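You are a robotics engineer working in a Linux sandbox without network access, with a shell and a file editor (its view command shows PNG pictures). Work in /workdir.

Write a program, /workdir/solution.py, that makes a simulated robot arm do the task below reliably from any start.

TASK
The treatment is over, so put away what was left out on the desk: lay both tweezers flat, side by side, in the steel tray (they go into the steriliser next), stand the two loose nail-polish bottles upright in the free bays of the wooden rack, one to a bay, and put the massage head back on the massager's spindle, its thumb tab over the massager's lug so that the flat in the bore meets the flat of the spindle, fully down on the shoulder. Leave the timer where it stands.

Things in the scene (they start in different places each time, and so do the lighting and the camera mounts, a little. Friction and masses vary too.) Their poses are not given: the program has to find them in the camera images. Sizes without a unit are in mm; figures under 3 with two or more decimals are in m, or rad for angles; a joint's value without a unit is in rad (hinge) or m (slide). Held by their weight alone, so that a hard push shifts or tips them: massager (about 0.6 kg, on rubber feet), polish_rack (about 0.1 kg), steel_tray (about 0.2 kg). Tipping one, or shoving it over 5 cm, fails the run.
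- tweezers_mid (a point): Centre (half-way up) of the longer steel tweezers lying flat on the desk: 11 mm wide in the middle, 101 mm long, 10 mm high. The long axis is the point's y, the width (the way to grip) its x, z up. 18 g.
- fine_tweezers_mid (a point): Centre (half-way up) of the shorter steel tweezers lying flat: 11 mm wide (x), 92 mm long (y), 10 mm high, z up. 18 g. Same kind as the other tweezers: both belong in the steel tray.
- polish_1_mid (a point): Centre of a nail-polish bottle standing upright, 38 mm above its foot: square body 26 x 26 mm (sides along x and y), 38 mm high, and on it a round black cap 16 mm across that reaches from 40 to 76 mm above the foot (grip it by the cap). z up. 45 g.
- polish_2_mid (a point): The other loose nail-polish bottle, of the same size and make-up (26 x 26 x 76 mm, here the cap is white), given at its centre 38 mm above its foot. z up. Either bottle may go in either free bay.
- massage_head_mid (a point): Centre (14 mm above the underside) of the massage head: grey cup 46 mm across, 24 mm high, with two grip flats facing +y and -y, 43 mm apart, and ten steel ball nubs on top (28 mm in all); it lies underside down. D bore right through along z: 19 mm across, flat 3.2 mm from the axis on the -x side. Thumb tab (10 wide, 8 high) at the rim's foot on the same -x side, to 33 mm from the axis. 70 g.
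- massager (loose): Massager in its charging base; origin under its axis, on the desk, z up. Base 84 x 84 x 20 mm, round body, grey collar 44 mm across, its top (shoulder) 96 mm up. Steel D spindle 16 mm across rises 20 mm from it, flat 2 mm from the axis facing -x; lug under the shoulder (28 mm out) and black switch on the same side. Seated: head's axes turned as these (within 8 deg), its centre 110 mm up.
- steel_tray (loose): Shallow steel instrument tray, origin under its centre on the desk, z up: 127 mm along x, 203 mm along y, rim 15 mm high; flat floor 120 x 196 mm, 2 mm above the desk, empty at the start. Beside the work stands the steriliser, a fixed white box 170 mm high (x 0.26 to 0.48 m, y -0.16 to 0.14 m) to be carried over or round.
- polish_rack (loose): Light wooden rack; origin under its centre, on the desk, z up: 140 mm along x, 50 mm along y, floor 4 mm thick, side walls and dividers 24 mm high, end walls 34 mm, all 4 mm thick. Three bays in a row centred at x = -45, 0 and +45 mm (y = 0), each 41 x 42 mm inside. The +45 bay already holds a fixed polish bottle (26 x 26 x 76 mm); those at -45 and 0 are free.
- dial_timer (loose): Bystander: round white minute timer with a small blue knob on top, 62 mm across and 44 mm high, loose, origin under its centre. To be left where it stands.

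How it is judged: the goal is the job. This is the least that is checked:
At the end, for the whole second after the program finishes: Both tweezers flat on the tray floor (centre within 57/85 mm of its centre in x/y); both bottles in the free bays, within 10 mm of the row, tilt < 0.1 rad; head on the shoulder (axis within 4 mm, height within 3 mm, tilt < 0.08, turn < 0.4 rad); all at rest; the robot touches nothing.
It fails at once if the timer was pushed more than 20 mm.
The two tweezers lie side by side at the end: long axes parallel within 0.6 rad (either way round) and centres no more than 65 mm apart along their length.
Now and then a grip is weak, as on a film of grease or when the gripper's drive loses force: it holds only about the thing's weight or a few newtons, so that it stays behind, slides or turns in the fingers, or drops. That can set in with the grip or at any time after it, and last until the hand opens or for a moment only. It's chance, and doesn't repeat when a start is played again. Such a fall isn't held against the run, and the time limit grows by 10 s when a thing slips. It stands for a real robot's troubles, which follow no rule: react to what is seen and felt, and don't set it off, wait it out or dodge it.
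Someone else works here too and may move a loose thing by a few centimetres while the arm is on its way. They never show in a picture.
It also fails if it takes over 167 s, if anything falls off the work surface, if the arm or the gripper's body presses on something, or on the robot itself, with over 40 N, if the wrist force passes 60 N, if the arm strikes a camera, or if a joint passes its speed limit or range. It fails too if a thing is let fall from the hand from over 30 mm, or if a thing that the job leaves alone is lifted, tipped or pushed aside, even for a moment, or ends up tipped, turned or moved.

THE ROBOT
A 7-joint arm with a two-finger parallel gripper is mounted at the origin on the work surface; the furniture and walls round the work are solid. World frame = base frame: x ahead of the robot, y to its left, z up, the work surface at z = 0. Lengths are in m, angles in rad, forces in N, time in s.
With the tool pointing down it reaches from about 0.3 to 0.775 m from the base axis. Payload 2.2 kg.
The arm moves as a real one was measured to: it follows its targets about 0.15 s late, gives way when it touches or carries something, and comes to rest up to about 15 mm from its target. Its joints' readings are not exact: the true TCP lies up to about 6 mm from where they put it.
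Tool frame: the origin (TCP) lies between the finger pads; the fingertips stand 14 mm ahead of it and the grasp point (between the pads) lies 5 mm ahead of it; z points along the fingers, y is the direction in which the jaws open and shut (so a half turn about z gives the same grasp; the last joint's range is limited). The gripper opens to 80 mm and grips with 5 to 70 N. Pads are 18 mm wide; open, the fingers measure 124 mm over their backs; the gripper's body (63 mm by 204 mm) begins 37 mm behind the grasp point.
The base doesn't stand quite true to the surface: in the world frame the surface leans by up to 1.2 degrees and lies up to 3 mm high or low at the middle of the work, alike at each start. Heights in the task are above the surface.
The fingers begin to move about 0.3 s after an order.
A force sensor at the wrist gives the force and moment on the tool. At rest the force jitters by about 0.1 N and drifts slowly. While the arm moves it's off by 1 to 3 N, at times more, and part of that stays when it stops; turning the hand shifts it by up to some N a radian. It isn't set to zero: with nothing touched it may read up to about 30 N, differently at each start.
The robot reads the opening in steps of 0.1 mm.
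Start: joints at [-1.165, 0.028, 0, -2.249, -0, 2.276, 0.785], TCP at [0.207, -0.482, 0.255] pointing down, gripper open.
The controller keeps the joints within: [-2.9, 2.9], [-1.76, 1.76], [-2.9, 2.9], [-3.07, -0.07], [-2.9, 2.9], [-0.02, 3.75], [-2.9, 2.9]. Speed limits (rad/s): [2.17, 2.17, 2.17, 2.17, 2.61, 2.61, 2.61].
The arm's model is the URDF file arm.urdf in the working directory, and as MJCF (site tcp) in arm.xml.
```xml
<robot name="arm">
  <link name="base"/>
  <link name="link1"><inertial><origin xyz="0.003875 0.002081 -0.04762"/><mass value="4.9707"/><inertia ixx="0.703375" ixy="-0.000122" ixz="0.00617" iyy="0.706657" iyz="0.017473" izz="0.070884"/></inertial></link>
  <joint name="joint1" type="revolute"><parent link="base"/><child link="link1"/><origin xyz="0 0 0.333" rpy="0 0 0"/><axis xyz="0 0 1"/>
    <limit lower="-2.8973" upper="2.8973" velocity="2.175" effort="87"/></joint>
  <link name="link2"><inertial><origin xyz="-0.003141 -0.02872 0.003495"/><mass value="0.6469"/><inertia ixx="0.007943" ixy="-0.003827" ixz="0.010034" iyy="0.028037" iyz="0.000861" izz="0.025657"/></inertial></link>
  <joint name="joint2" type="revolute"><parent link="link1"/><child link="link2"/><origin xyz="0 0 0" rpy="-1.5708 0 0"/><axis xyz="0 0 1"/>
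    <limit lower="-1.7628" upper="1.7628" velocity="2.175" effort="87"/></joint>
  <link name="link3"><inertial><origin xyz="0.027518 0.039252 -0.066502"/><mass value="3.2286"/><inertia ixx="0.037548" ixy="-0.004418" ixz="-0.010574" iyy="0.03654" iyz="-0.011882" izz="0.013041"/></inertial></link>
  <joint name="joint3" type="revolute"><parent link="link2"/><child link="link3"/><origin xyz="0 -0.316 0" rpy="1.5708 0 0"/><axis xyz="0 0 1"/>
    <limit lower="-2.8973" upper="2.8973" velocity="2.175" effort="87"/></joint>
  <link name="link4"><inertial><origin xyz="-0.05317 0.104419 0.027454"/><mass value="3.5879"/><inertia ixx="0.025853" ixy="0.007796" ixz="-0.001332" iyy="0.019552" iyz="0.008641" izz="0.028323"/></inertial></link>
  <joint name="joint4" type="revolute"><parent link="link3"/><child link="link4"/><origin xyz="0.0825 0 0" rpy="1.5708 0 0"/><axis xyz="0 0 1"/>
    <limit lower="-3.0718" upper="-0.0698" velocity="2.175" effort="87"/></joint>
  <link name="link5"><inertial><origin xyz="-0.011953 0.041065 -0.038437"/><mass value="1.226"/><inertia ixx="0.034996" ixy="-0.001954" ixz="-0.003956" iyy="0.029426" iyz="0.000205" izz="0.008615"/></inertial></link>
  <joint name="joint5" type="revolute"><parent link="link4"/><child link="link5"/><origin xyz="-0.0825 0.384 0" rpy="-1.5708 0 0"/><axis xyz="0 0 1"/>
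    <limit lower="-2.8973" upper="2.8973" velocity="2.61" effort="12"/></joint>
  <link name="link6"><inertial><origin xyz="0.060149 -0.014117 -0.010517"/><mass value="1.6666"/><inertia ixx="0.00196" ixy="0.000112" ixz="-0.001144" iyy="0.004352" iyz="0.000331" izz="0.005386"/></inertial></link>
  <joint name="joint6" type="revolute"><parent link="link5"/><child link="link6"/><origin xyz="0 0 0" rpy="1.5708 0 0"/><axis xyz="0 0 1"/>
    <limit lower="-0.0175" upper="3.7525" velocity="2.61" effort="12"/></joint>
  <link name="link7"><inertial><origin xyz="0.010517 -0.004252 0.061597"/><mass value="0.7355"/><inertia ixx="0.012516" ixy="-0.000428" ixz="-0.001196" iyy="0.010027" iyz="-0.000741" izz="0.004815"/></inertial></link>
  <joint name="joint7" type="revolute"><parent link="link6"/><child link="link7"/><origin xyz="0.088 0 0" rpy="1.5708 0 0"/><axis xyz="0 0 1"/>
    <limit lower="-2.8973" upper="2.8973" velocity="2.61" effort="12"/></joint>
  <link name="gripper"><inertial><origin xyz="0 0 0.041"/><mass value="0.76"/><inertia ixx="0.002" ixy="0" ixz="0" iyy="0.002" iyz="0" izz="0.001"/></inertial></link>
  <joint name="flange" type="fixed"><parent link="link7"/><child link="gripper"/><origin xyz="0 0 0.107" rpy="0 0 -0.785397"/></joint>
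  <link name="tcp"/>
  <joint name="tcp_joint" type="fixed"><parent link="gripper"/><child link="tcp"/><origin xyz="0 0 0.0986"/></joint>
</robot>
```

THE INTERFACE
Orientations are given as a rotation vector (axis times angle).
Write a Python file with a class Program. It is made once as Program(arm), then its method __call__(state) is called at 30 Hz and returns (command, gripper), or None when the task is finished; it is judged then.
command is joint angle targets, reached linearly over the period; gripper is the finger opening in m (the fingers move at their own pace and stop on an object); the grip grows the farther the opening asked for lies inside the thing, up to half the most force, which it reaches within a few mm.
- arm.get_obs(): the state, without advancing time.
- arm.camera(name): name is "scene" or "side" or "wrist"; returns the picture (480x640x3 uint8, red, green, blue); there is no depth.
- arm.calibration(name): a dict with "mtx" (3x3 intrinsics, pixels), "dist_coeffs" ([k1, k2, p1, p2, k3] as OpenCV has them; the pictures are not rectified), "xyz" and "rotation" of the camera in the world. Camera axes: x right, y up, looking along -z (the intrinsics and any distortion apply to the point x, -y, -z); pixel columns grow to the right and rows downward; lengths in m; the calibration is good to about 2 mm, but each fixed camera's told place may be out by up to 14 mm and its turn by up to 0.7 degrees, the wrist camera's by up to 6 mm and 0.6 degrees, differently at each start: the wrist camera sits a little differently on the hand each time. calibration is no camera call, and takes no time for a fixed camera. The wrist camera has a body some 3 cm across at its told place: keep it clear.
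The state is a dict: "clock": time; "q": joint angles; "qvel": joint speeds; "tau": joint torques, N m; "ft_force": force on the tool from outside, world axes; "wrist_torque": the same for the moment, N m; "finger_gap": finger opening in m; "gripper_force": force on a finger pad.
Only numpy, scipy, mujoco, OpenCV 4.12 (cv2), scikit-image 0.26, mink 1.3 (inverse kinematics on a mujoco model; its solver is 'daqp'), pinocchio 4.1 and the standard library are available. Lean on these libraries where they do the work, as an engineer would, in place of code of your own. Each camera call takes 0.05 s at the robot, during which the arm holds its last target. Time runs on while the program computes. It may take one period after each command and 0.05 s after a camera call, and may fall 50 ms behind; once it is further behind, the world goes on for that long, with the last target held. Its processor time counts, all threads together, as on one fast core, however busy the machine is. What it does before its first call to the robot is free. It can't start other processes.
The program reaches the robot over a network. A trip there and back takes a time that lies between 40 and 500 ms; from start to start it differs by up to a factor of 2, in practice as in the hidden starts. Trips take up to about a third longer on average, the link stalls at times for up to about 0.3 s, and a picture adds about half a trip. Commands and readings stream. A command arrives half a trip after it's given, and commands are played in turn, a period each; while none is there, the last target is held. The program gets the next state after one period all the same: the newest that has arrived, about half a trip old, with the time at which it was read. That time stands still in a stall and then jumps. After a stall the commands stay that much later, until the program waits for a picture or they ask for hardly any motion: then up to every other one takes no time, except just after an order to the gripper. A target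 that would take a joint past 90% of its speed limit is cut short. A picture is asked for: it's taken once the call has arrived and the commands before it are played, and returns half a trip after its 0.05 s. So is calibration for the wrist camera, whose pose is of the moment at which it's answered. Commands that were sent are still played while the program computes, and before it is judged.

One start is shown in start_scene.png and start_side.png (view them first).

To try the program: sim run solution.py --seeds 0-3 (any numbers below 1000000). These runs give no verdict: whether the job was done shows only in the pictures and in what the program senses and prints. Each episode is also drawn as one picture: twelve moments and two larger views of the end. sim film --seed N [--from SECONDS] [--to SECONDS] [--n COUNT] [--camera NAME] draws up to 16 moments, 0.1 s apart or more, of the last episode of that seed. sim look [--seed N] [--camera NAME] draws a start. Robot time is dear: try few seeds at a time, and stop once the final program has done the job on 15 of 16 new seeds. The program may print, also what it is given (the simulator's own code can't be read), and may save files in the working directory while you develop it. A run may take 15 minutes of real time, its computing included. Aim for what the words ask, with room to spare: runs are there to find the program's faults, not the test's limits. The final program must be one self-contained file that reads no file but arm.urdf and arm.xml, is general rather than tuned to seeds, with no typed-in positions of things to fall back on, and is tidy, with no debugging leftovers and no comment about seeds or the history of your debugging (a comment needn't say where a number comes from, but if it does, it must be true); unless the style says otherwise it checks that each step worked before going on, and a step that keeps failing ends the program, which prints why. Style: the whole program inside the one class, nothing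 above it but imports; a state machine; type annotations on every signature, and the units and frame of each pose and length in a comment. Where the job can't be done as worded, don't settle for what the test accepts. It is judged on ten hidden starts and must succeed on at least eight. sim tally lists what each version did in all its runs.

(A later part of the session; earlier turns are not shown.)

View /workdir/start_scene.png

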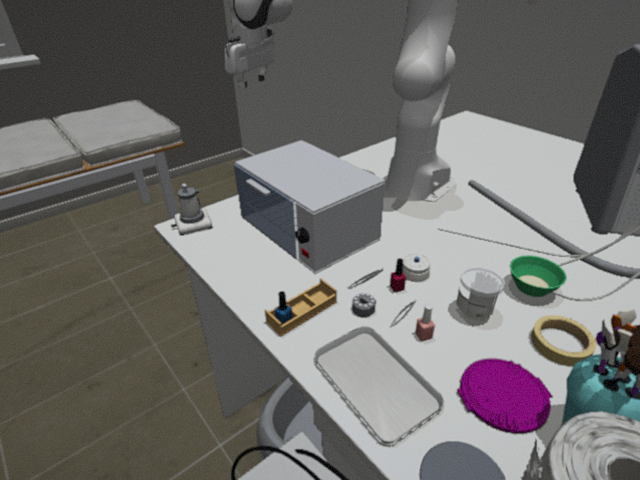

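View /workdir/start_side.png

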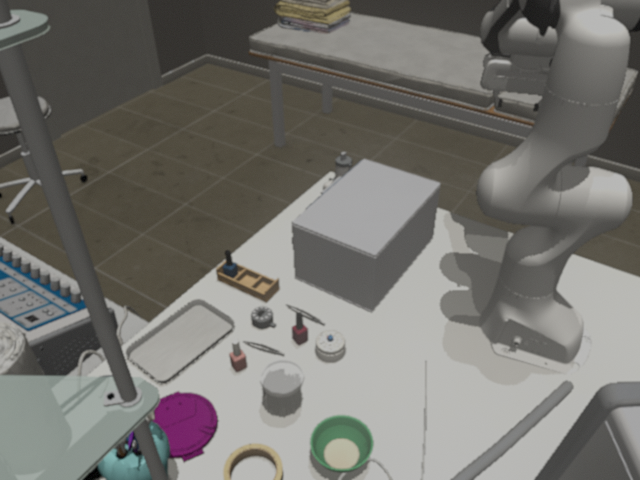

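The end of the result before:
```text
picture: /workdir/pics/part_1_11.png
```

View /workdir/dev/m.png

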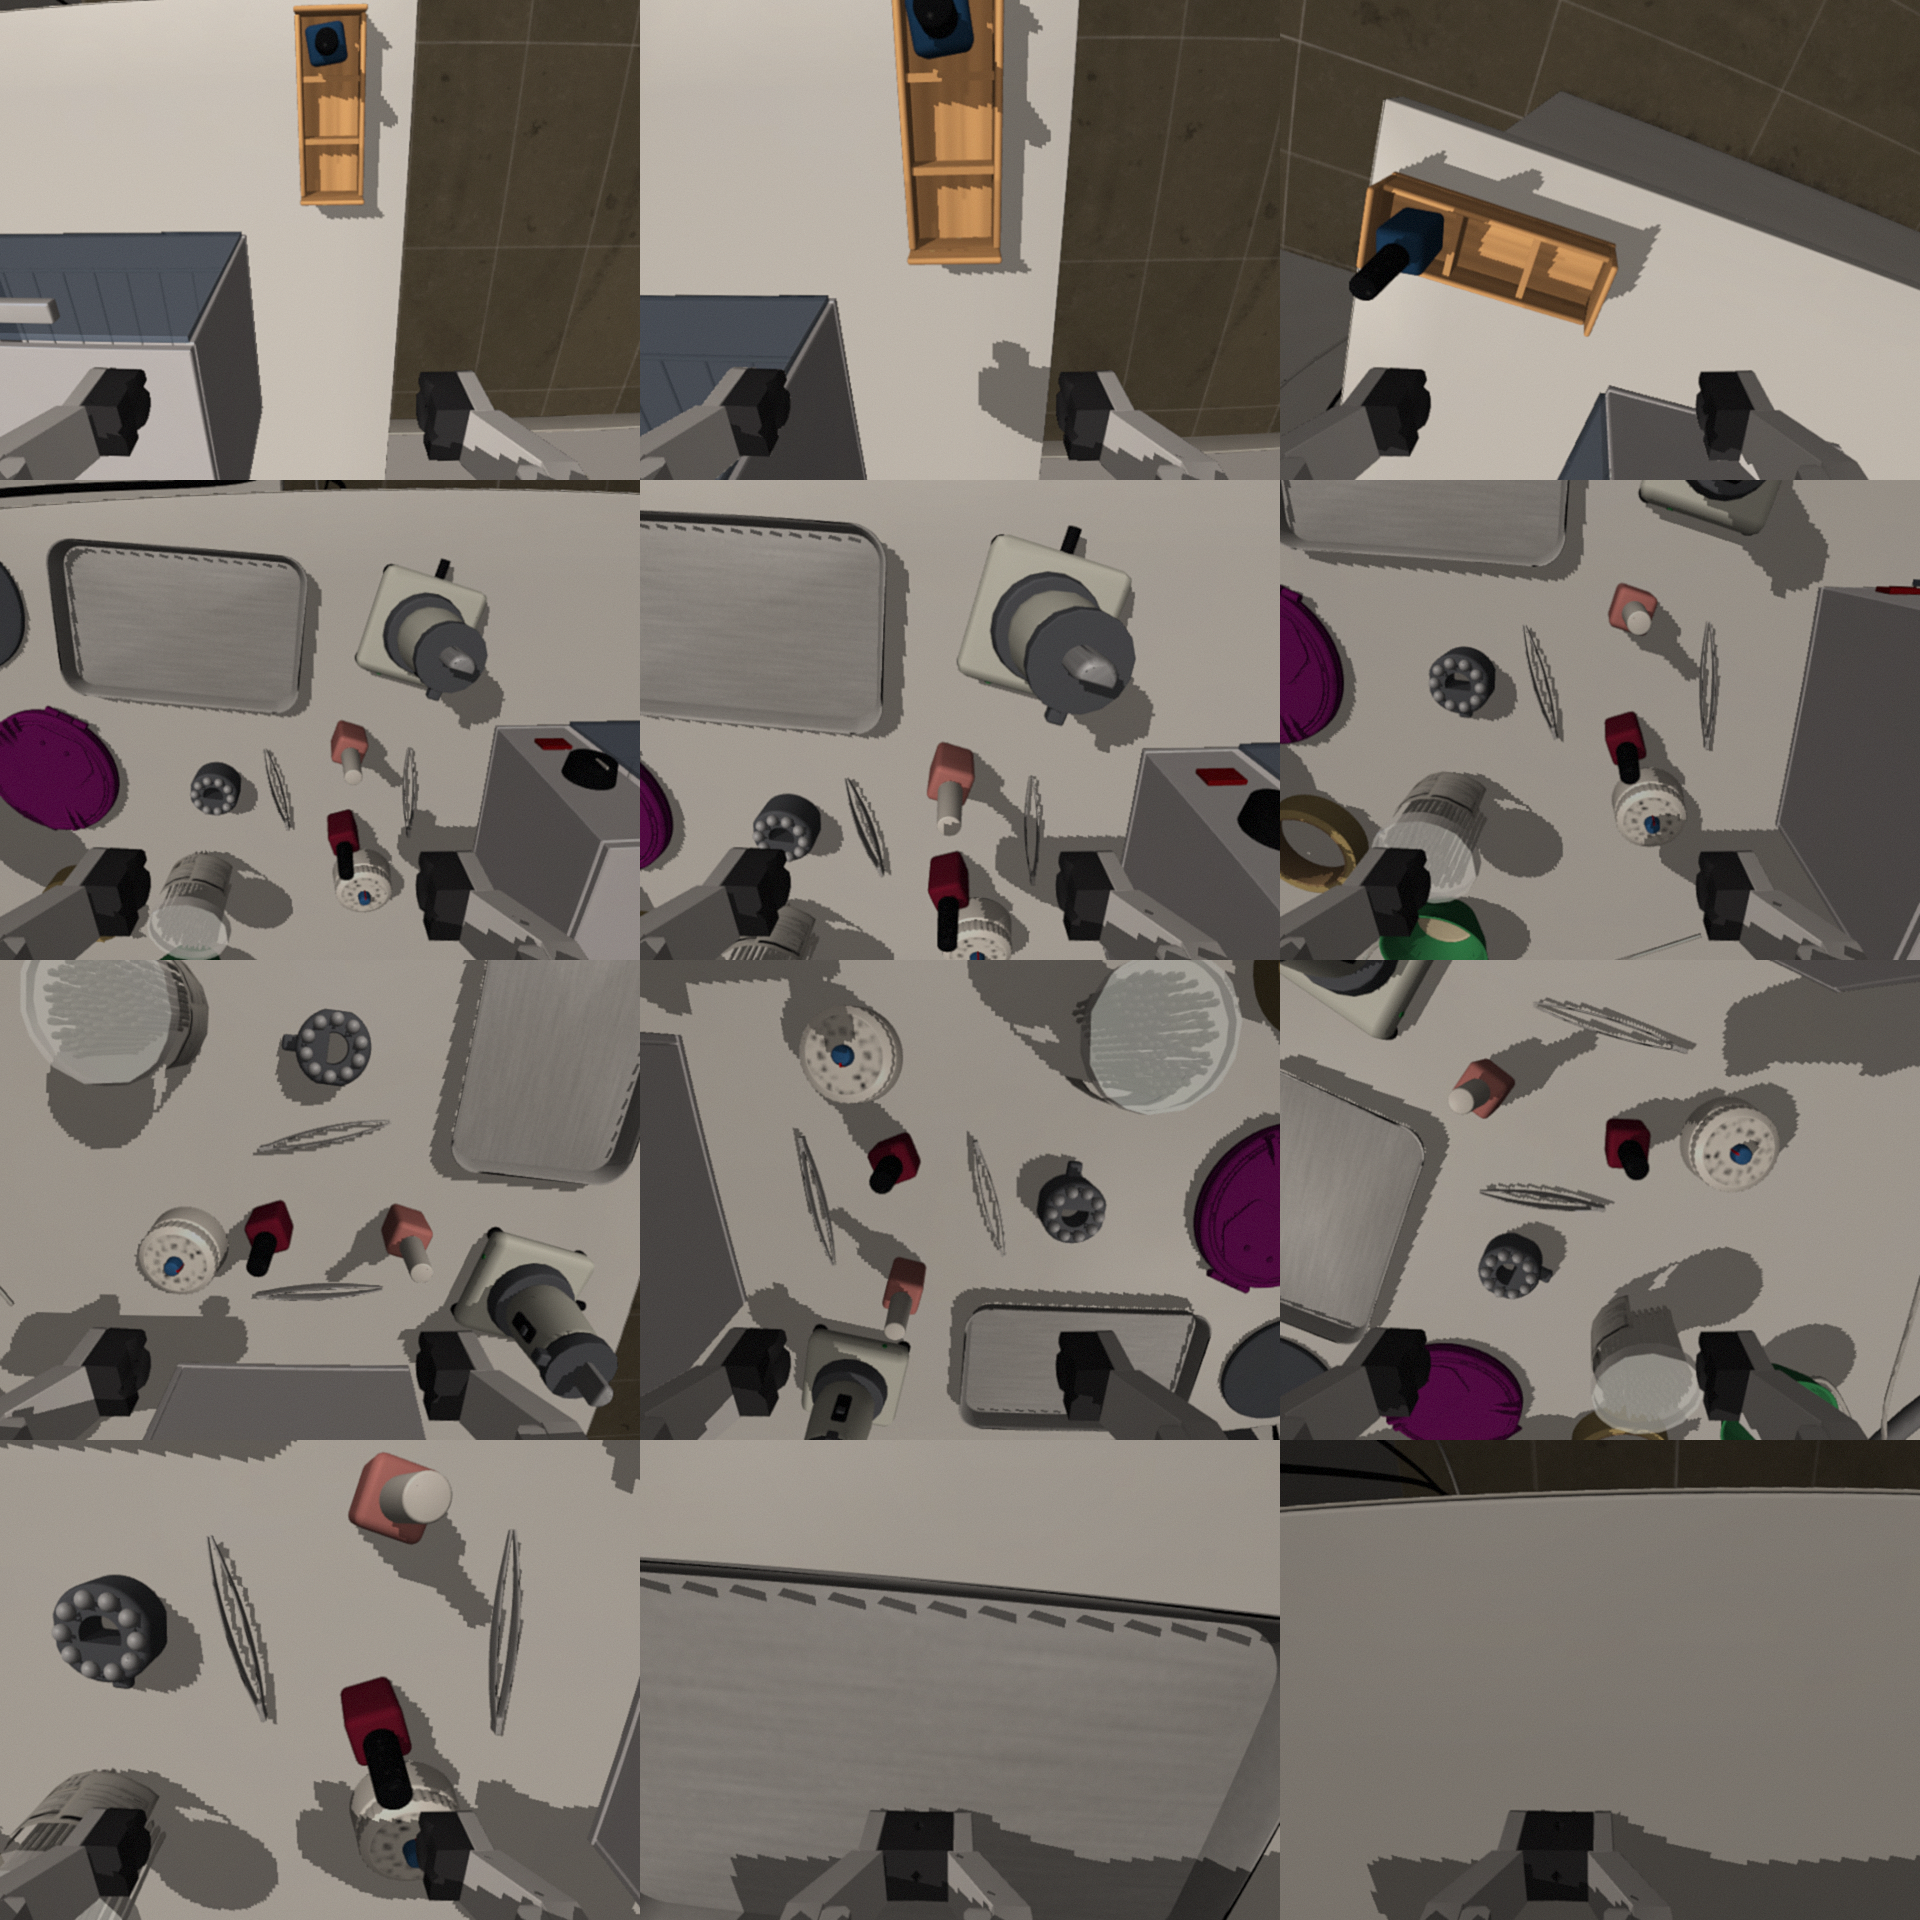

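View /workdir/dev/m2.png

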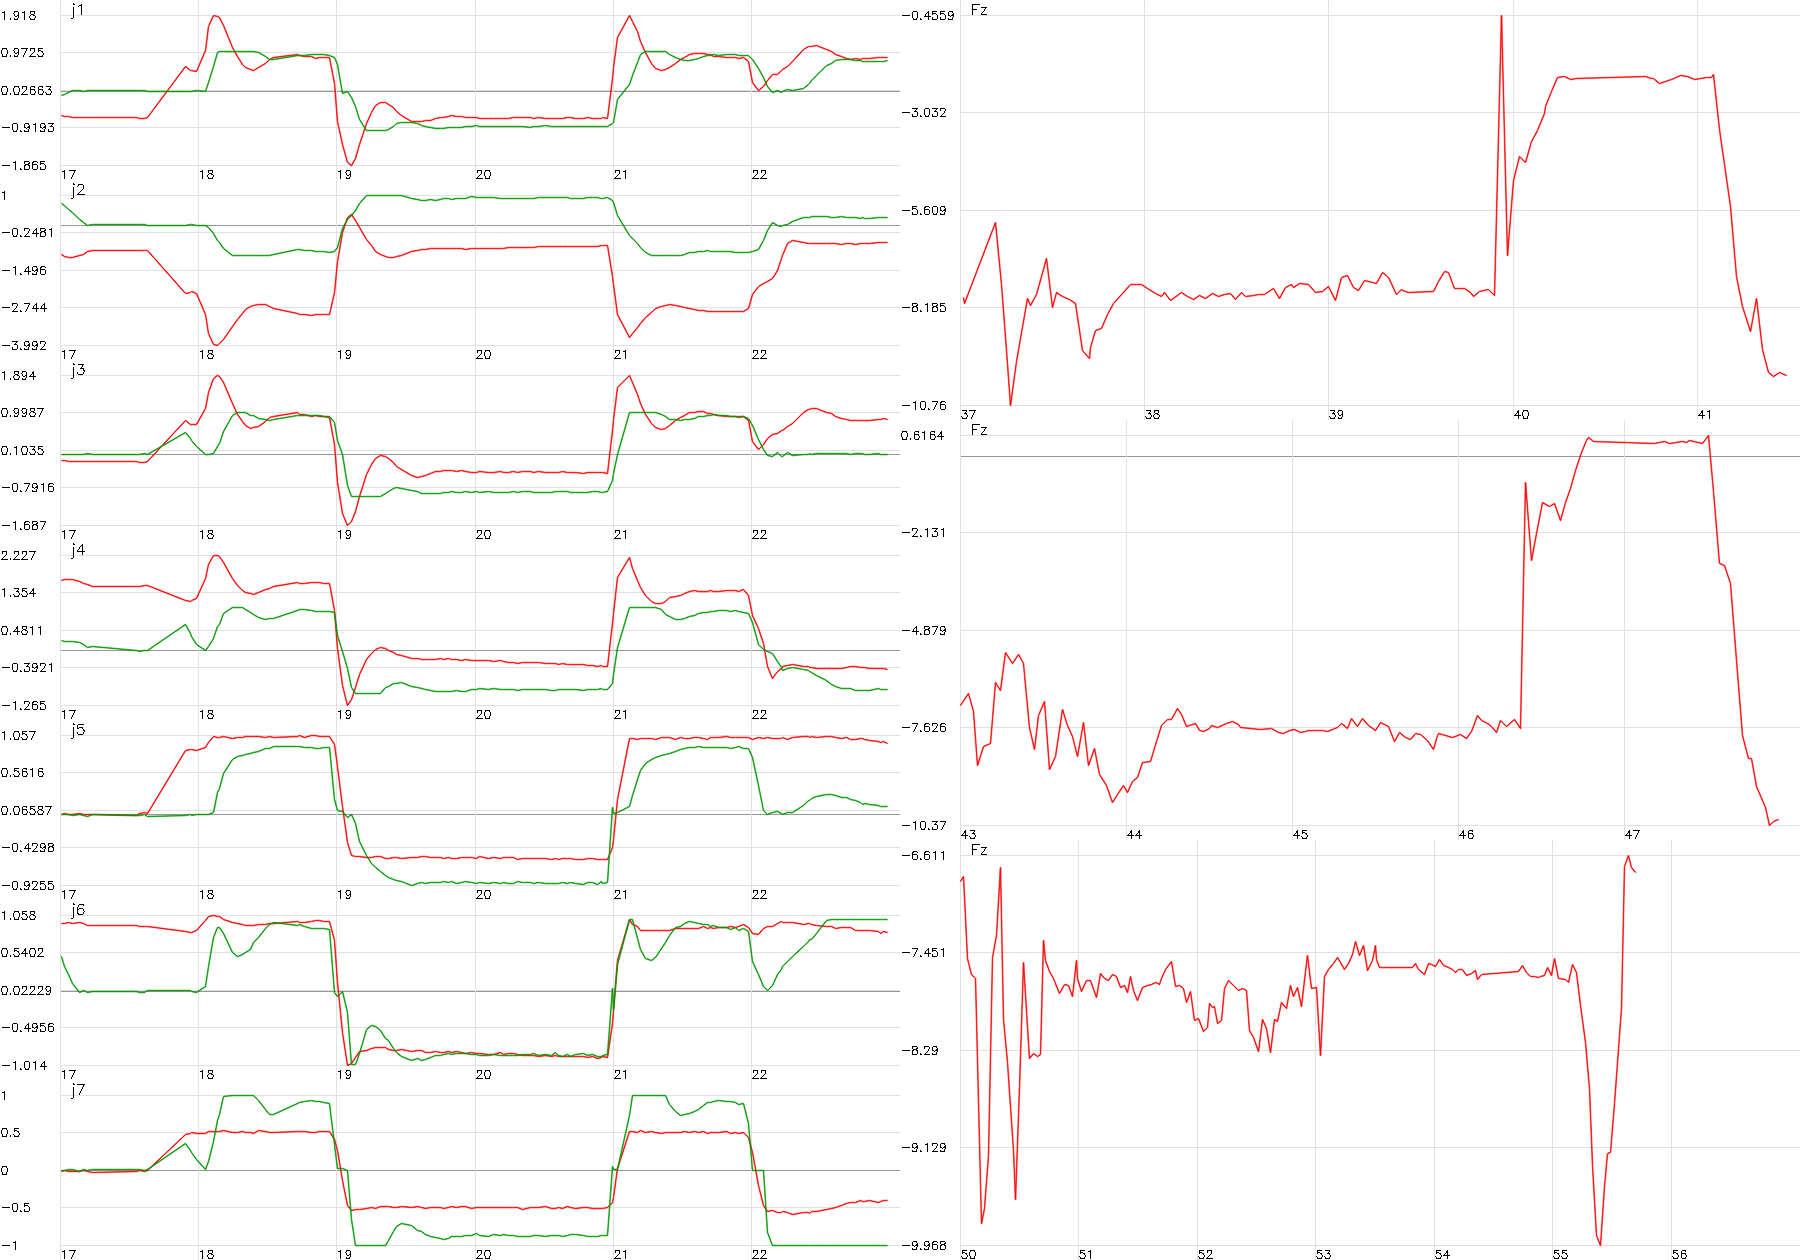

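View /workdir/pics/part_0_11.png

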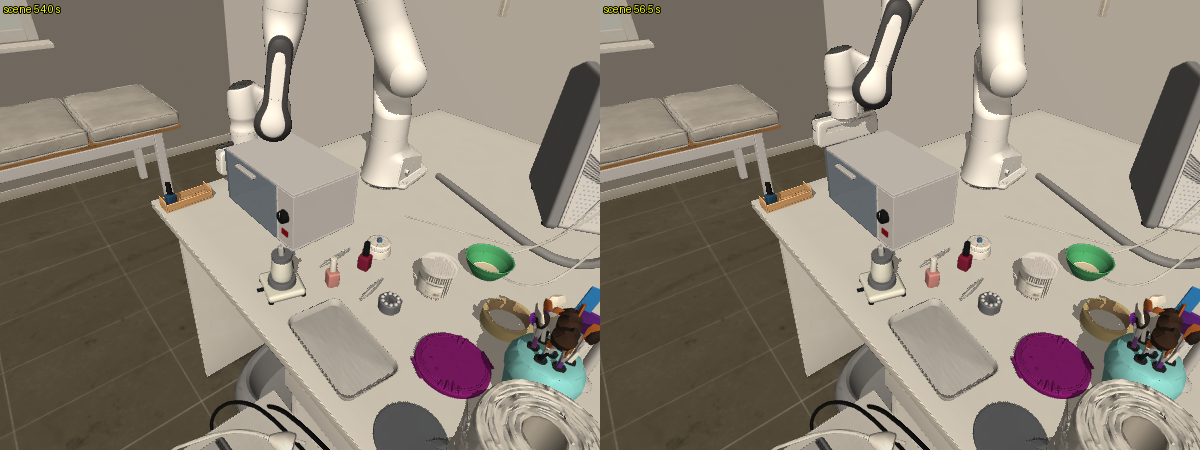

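```bash
cd /workdir && cat > dev/vis.py <<'E'
import numpy as np, cv2, mujoco, pickle
from scipy.spatial.transform import Rotation
np.set_printoptions(precision=2,suppress=True,linewidth=200)
M=mujoco.MjModel.from_xml_path('/workdir/arm.xml'); D=mujoco.MjData(M)
def fk(q):
    D.qpos[:]=q; mujoco.mj_kinematics(M,D); T=np.eye(4); T[:3,3]=D.site_xpos[0]; T[:3,:3]=D.site_xmat[0].reshape(3,3); return T
def frame(p,yaw=0.,rv=None):
    T=np.eye(4); T[:3,3]=p; T[:3,:3]=cv2.Rodrigues(np.array([0,0,yaw] if rv is None else rv,float))[0]; return T
def calT(c): return frame(c['xyz'],rv=c['rotation'])@np.diag([1,-1,-1,1])
def yaw(T): return np.arctan2(T[1,0],T[0,0])
class View:
    def __init__(s,im,T,cal):
        s.im=im; s.T=T; s.f=cal['mtx'][0,0]; s.c=cal['mtx'][:2,2]; s.k=cal['dist_coeffs'][0]
        b=cv2.GaussianBlur(im.astype(np.float32),(0,0),0.8)
        s.grey=b.mean(2); s.feat=np.dstack([s.grey,(2*b[...,0]-b[...,1]-b[...,2])/(b.sum(2)+40)]); s.hide=[]
    def proj(s,P):
        p=(P-s.T[:3,3])@s.T[:3,:3]; x=p[...,:2]/np.maximum(p[...,2:],1e-3)
        return x*(1+s.k*np.minimum((x*x).sum(-1,keepdims=True),2))*s.f+s.c
    def back(s,uv,z):
        x0=(np.asarray(uv,float)-s.c)/s.f; x=x0
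        for _ in range(6): x=x0/(1+s.k*(x*x).sum(-1,keepdims=True))
        d=np.concatenate([x,np.ones_like(x[...,:1])],-1)@s.T[:3,:3].T
        return s.T[:3,3]+d*(z-s.T[2,3])/d[...,2:]
def circle(r,n=32,c=(0,0),ph=0): a=np.arange(n)*2*np.pi/n+ph; return np.c_[np.cos(a),np.sin(a)]*r+c
def rrect(x,y,r=0,c=(0,0)):
    p=circle(r,16 if r else 4,ph=np.pi/16 if r else 0); sg=np.sign(circle(1,len(p),ph=np.pi/len(p))); return p+sg*(x/2-r,y/2-r)+c
def prism(o,*zs): return np.vstack([np.c_[o,np.full(len(o),z)] for z in zs])/1000
def sphere(r,c):
    i=np.arange(160)+.5; z=1-i/80; a=i*np.pi*(3-5**.5); return (np.c_[np.cos(a)*np.sqrt(1-z*z),np.sin(a)*np.sqrt(1-z*z),z]*r*1.005+c)/1000
def inside(h,uv,m=0.):
    e=np.roll(h,-1,0)-h; n=np.c_[e[:,1],-e[:,0]]/(np.hypot(*e.T)[:,None]+1e-9)
    return (uv@n.T-(n*h).sum(1)).max(1)<m
def outline(v,parts,T,step=3.):
    """parts: list of (points, ink, group)"""
    W=[p[0]@T[:3,:3].T+T[:3,3] for p in parts]; H=[];S=[]
    for k,w in enumerate(W):
        uv=v.proj(w); i=cv2.convexHull(uv.astype(np.float32),returnPoints=False)[:,0]; h=uv[i]; H.append(h)
        e=np.roll(h,-1,0)-h; l=np.hypot(*e.T)+1e-9; c=np.r_[0,np.cumsum(l)]; t=np.arange(step/2,min(c[-1],3000),max(step,c[-1]/160)); j=np.searchsorted(c,t)-1
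        f=((t-c[j])/l[j])[:,None]; P=w[i[j]]*(1-f)+w[i[(j+1)%len(i)]]*f
        S.append(np.c_[P,e[j,1]/l[j],-e[j,0]/l[j],np.full(len(t),k)])
    S=np.vstack(S); uv=v.proj(S[:,:3]); k=S[:,5].astype(int); z=np.array([w[:,2].mean() for w in W]); ink=np.array([p[1] for p in parts]); grp=np.array([p[2] for p in parts])
    ok=ink[k]!='none'
    for j,h in enumerate(H): ok&=~((k!=j)&((z[k]<z[j]-1e-4)|(grp[k]==grp[j]))&inside(h,uv,1.5))
    n=ok.sum(); ok&=(uv>4).all(1)&(uv<(635,475)).all(1)
    for h in v.hide: ok&=~inside(h,uv,3)
    return S[ok,:3],uv[ok],S[ok,3:5],ink[k[ok]],k[ok],ok.sum()/max(n,1)
def edges(v,uv,n,ink,r):
    t=np.arange(-r-2,r+3.); m=(uv[:,None]+t[:,None]*n[:,None]).astype(np.float32)
    p=cv2.remap(v.feat,m,None,cv2.INTER_LINEAR,borderMode=cv2.BORDER_REPLICATE)
    d=p[:,2:]-p[:,:-2]; g=d[...,0]; ink=ink[:,None]
    g=np.where(ink=='dark',g,np.where(ink=='light',-g,np.abs(g))); s=g/(p[:,1:-1,0]+15)
    g=np.where(ink=='warm',-d[...,1],g); s=np.where(ink=='warm',g*1.2,s)
    a,b,c=g[:,:-2],g[:,1:-1],g[:,2:]; s=s[:,1:-1]*((b>a)&(b>=c))
    off=t[2:-2]+0.5*(a-c)/np.minimum(a-2*b+c,-1e-9); s=np.clip((s-0.015)/0.06,0,None)
    j=np.argmax(np.minimum(s,1+0.15*s)*np.exp(-0.5*(t[2:-2]/(0.7*r))**2),1); i=np.arange(len(j))
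    s=np.minimum(s[i,j],1); return np.where(s>0,off[i,j],0),s
def fit(v,parts,T0,sig,radii=(7,5,3,2,2)):
    T=T0.copy(); sig=np.maximum(sig,1e-6); x=np.zeros(6)
    for r in radii:
        P,uv,n,ink,k,vis=outline(v,parts,T)
        if len(P)<12: return T,0.,0.
        d,s=edges(v,uv,n,ink,r)
        p=(P-v.T[:3,3])@v.T[:3,:3]; g=np.c_[n,-(n*p[:,:2]).sum(1)/p[:,2]]*v.f/p[:,2:]@v.T[:3,:3].T
        J=np.c_[g,np.cross(P-T[:3,3],g)]; dx=np.zeros(6)
        for c in (0.6*r,0.35*r,0.25*r):
            w=0.3*s/(1+((d-J@dx)/c)**2)**2
            dx=np.linalg.solve(J.T*w@J+np.diag(sig**-2.),J.T@(w*d)-x/sig**2)
        x+=dx; T[:3,3]+=dx[:3]; T[:3,:3]=cv2.Rodrigues(dx[3:])[0]@T[:3,:3]
    return T,np.mean(s*np.exp(-0.5*((d-J@dx)/0.9)**2)),vis
def draw(v,items,sc=3,box=None,g=0.7):
    im=cv2.resize((255*(v.im[...,::-1]/255.)**g).astype(np.uint8),None,fx=sc,fy=sc,interpolation=cv2.INTER_CUBIC)
    for parts,T in items:
        P,uv,n,ink,k,vis=outline(v,parts,T)
        for u in uv: cv2.circle(im,tuple(np.round(((u+.5)*sc-.5)*16).astype(int)),14,(0,255,0),-1,cv2.LINE_AA,4)
    return im
def crop(v,parts,T,size=600,pad=1.25,g=.7):
    uv=v.proj(np.vstack([p[0] for p in parts])@T[:3,:3].T+T[:3,3]); c=(uv.max(0)+uv.min(0))/2; r=(uv.max(0)-uv.min(0)).max()/2*pad; sc=size/2/r
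    A=np.array([[sc,0,size/2-sc*c[0]],[0,sc,size/2-sc*c[1]]]); im=cv2.warpAffine((255*(v.im[...,::-1]/255.)**g).astype(np.uint8),A,(size,size),flags=cv2.INTER_CUBIC)
    for u in outline(v,parts,T)[1]: cv2.circle(im,tuple(np.round((A@np.r_[u,1])*16).astype(int)),16,(0,255,0),-1,cv2.LINE_AA,4)
    return im
def grid(T,n):
    T=T+[np.zeros_like(T[0])]*(-len(T)%n); return np.vstack([np.hstack(T[i:i+n]) for i in range(0,len(T),n)])
def head(R=17.5,r=4.,z=24.,ty=10.,h=24.,ph=np.pi/10):
    o=circle(23,48); o[:,1]=np.clip(o[:,1],-21.5,21.5)
    return [(prism(o,0,h),'dark',0),(prism(rrect(13,ty,c=(-26.5,0)),0,8),'dark',0)]+[(sphere(r,(*c,z)),'light',1) for c in circle(R,10,ph=ph)]
def load(name):
    d=pickle.load(open(f'/workdir/dev/{name}.pkl','rb'))
    if name=='p1':
        cal=d['shots'][0]['cal']; S=[dict(im=s['im'],st=s['c']) for s in d['shots']]
    else: cal=d['cal']; S=d['shots']
    X=np.linalg.inv(fk(S[0]['st']['q']))@calT(cal)
    return d,S,X,cal
E
cat > dev/c1.py <<'E'
import sys,time; sys.path.insert(0,'dev')
from vis import *
out=[]
for name,seeds in (('p2_11',{4:(214,315),6:(181,202),7:(334,88),8:(432,257),9:(230,310),10:(97,200)}),('p1',{6:(332,198),7:(313,238),8:(312,312),9:(343,272)})):
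    d,S,X,cal=load(name); print(X)
    for i,uv in seeds.items():
        v=View(S[i]['im'],fk(S[i]['st']['q'])@X,cal); p=v.back(uv,0.026)-(0,0,.024); H=head()
        t=time.time(); r=[fit(v,H,frame(p,a),np.array([.01,.01,.005,0,0,.3])) for a in (-.3,-.1,.1,.3)]; T,s,vis=max(r,key=lambda x:x[1])
        print(i,T[:3,3]*1000,yaw(T),s,vis,time.time()-t); out.append(crop(v,H,T,450))
cv2.imwrite('dev/m.png',grid(out,4))
E
python dev/c1.py
```

View /workdir/dev/m.png

```text
[[ 0.   -0.93 -0.36  0.08]
 [ 1.    0.    0.    0.01]
 [-0.   -0.36  0.93 -0.08]
 [ 0.    0.    0.    1.  ]]
4 [398.84 381.18   0.98] -0.10085210482506003 0.4652626162620712 1.0 0.06864333152770996
6 [395.16 387.57  -3.23] -0.12302571580579502 0.4531298776711858 1.0 0.06696391105651855
7 [403.61 385.51  -2.86] -0.11609326927684596 0.5747593441536187 1.0 0.07468223571777344
8 [408.6  395.68  -3.55] -0.10625980389214679 0.4718607914911505 1.0 0.07537674903869629
9 [396.09 397.63  -2.97] -0.13063581191088164 0.45336610974063596 1.0 0.07152652740478516
10 [392.42 391.68  -0.07] -0.11384493418454766 0.32779688727570316 1.0 0.07445430755615234
[[ 0.   -0.93 -0.36  0.08]
 [ 1.    0.    0.    0.01]
 [-0.   -0.36  0.93 -0.08]
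 [ 0.    0.    0.    1.  ]]
6 [352.49 271.82  -1.19] 0.13903087397435068 0.6208035762661731 1.0 0.05808901786804199
7 [357.87 266.36  -3.04] 0.12624833294429352 0.6666177721797122 1.0 0.07554221153259277
8 [355.62 265.42  -4.96] 0.1402281284080254 0.6211959009898882 1.0 0.08817648887634277
9 [346.17 271.46  -6.39] -0.4826136788110798 0.536806573624329 1.0 0.0822000503540039
```

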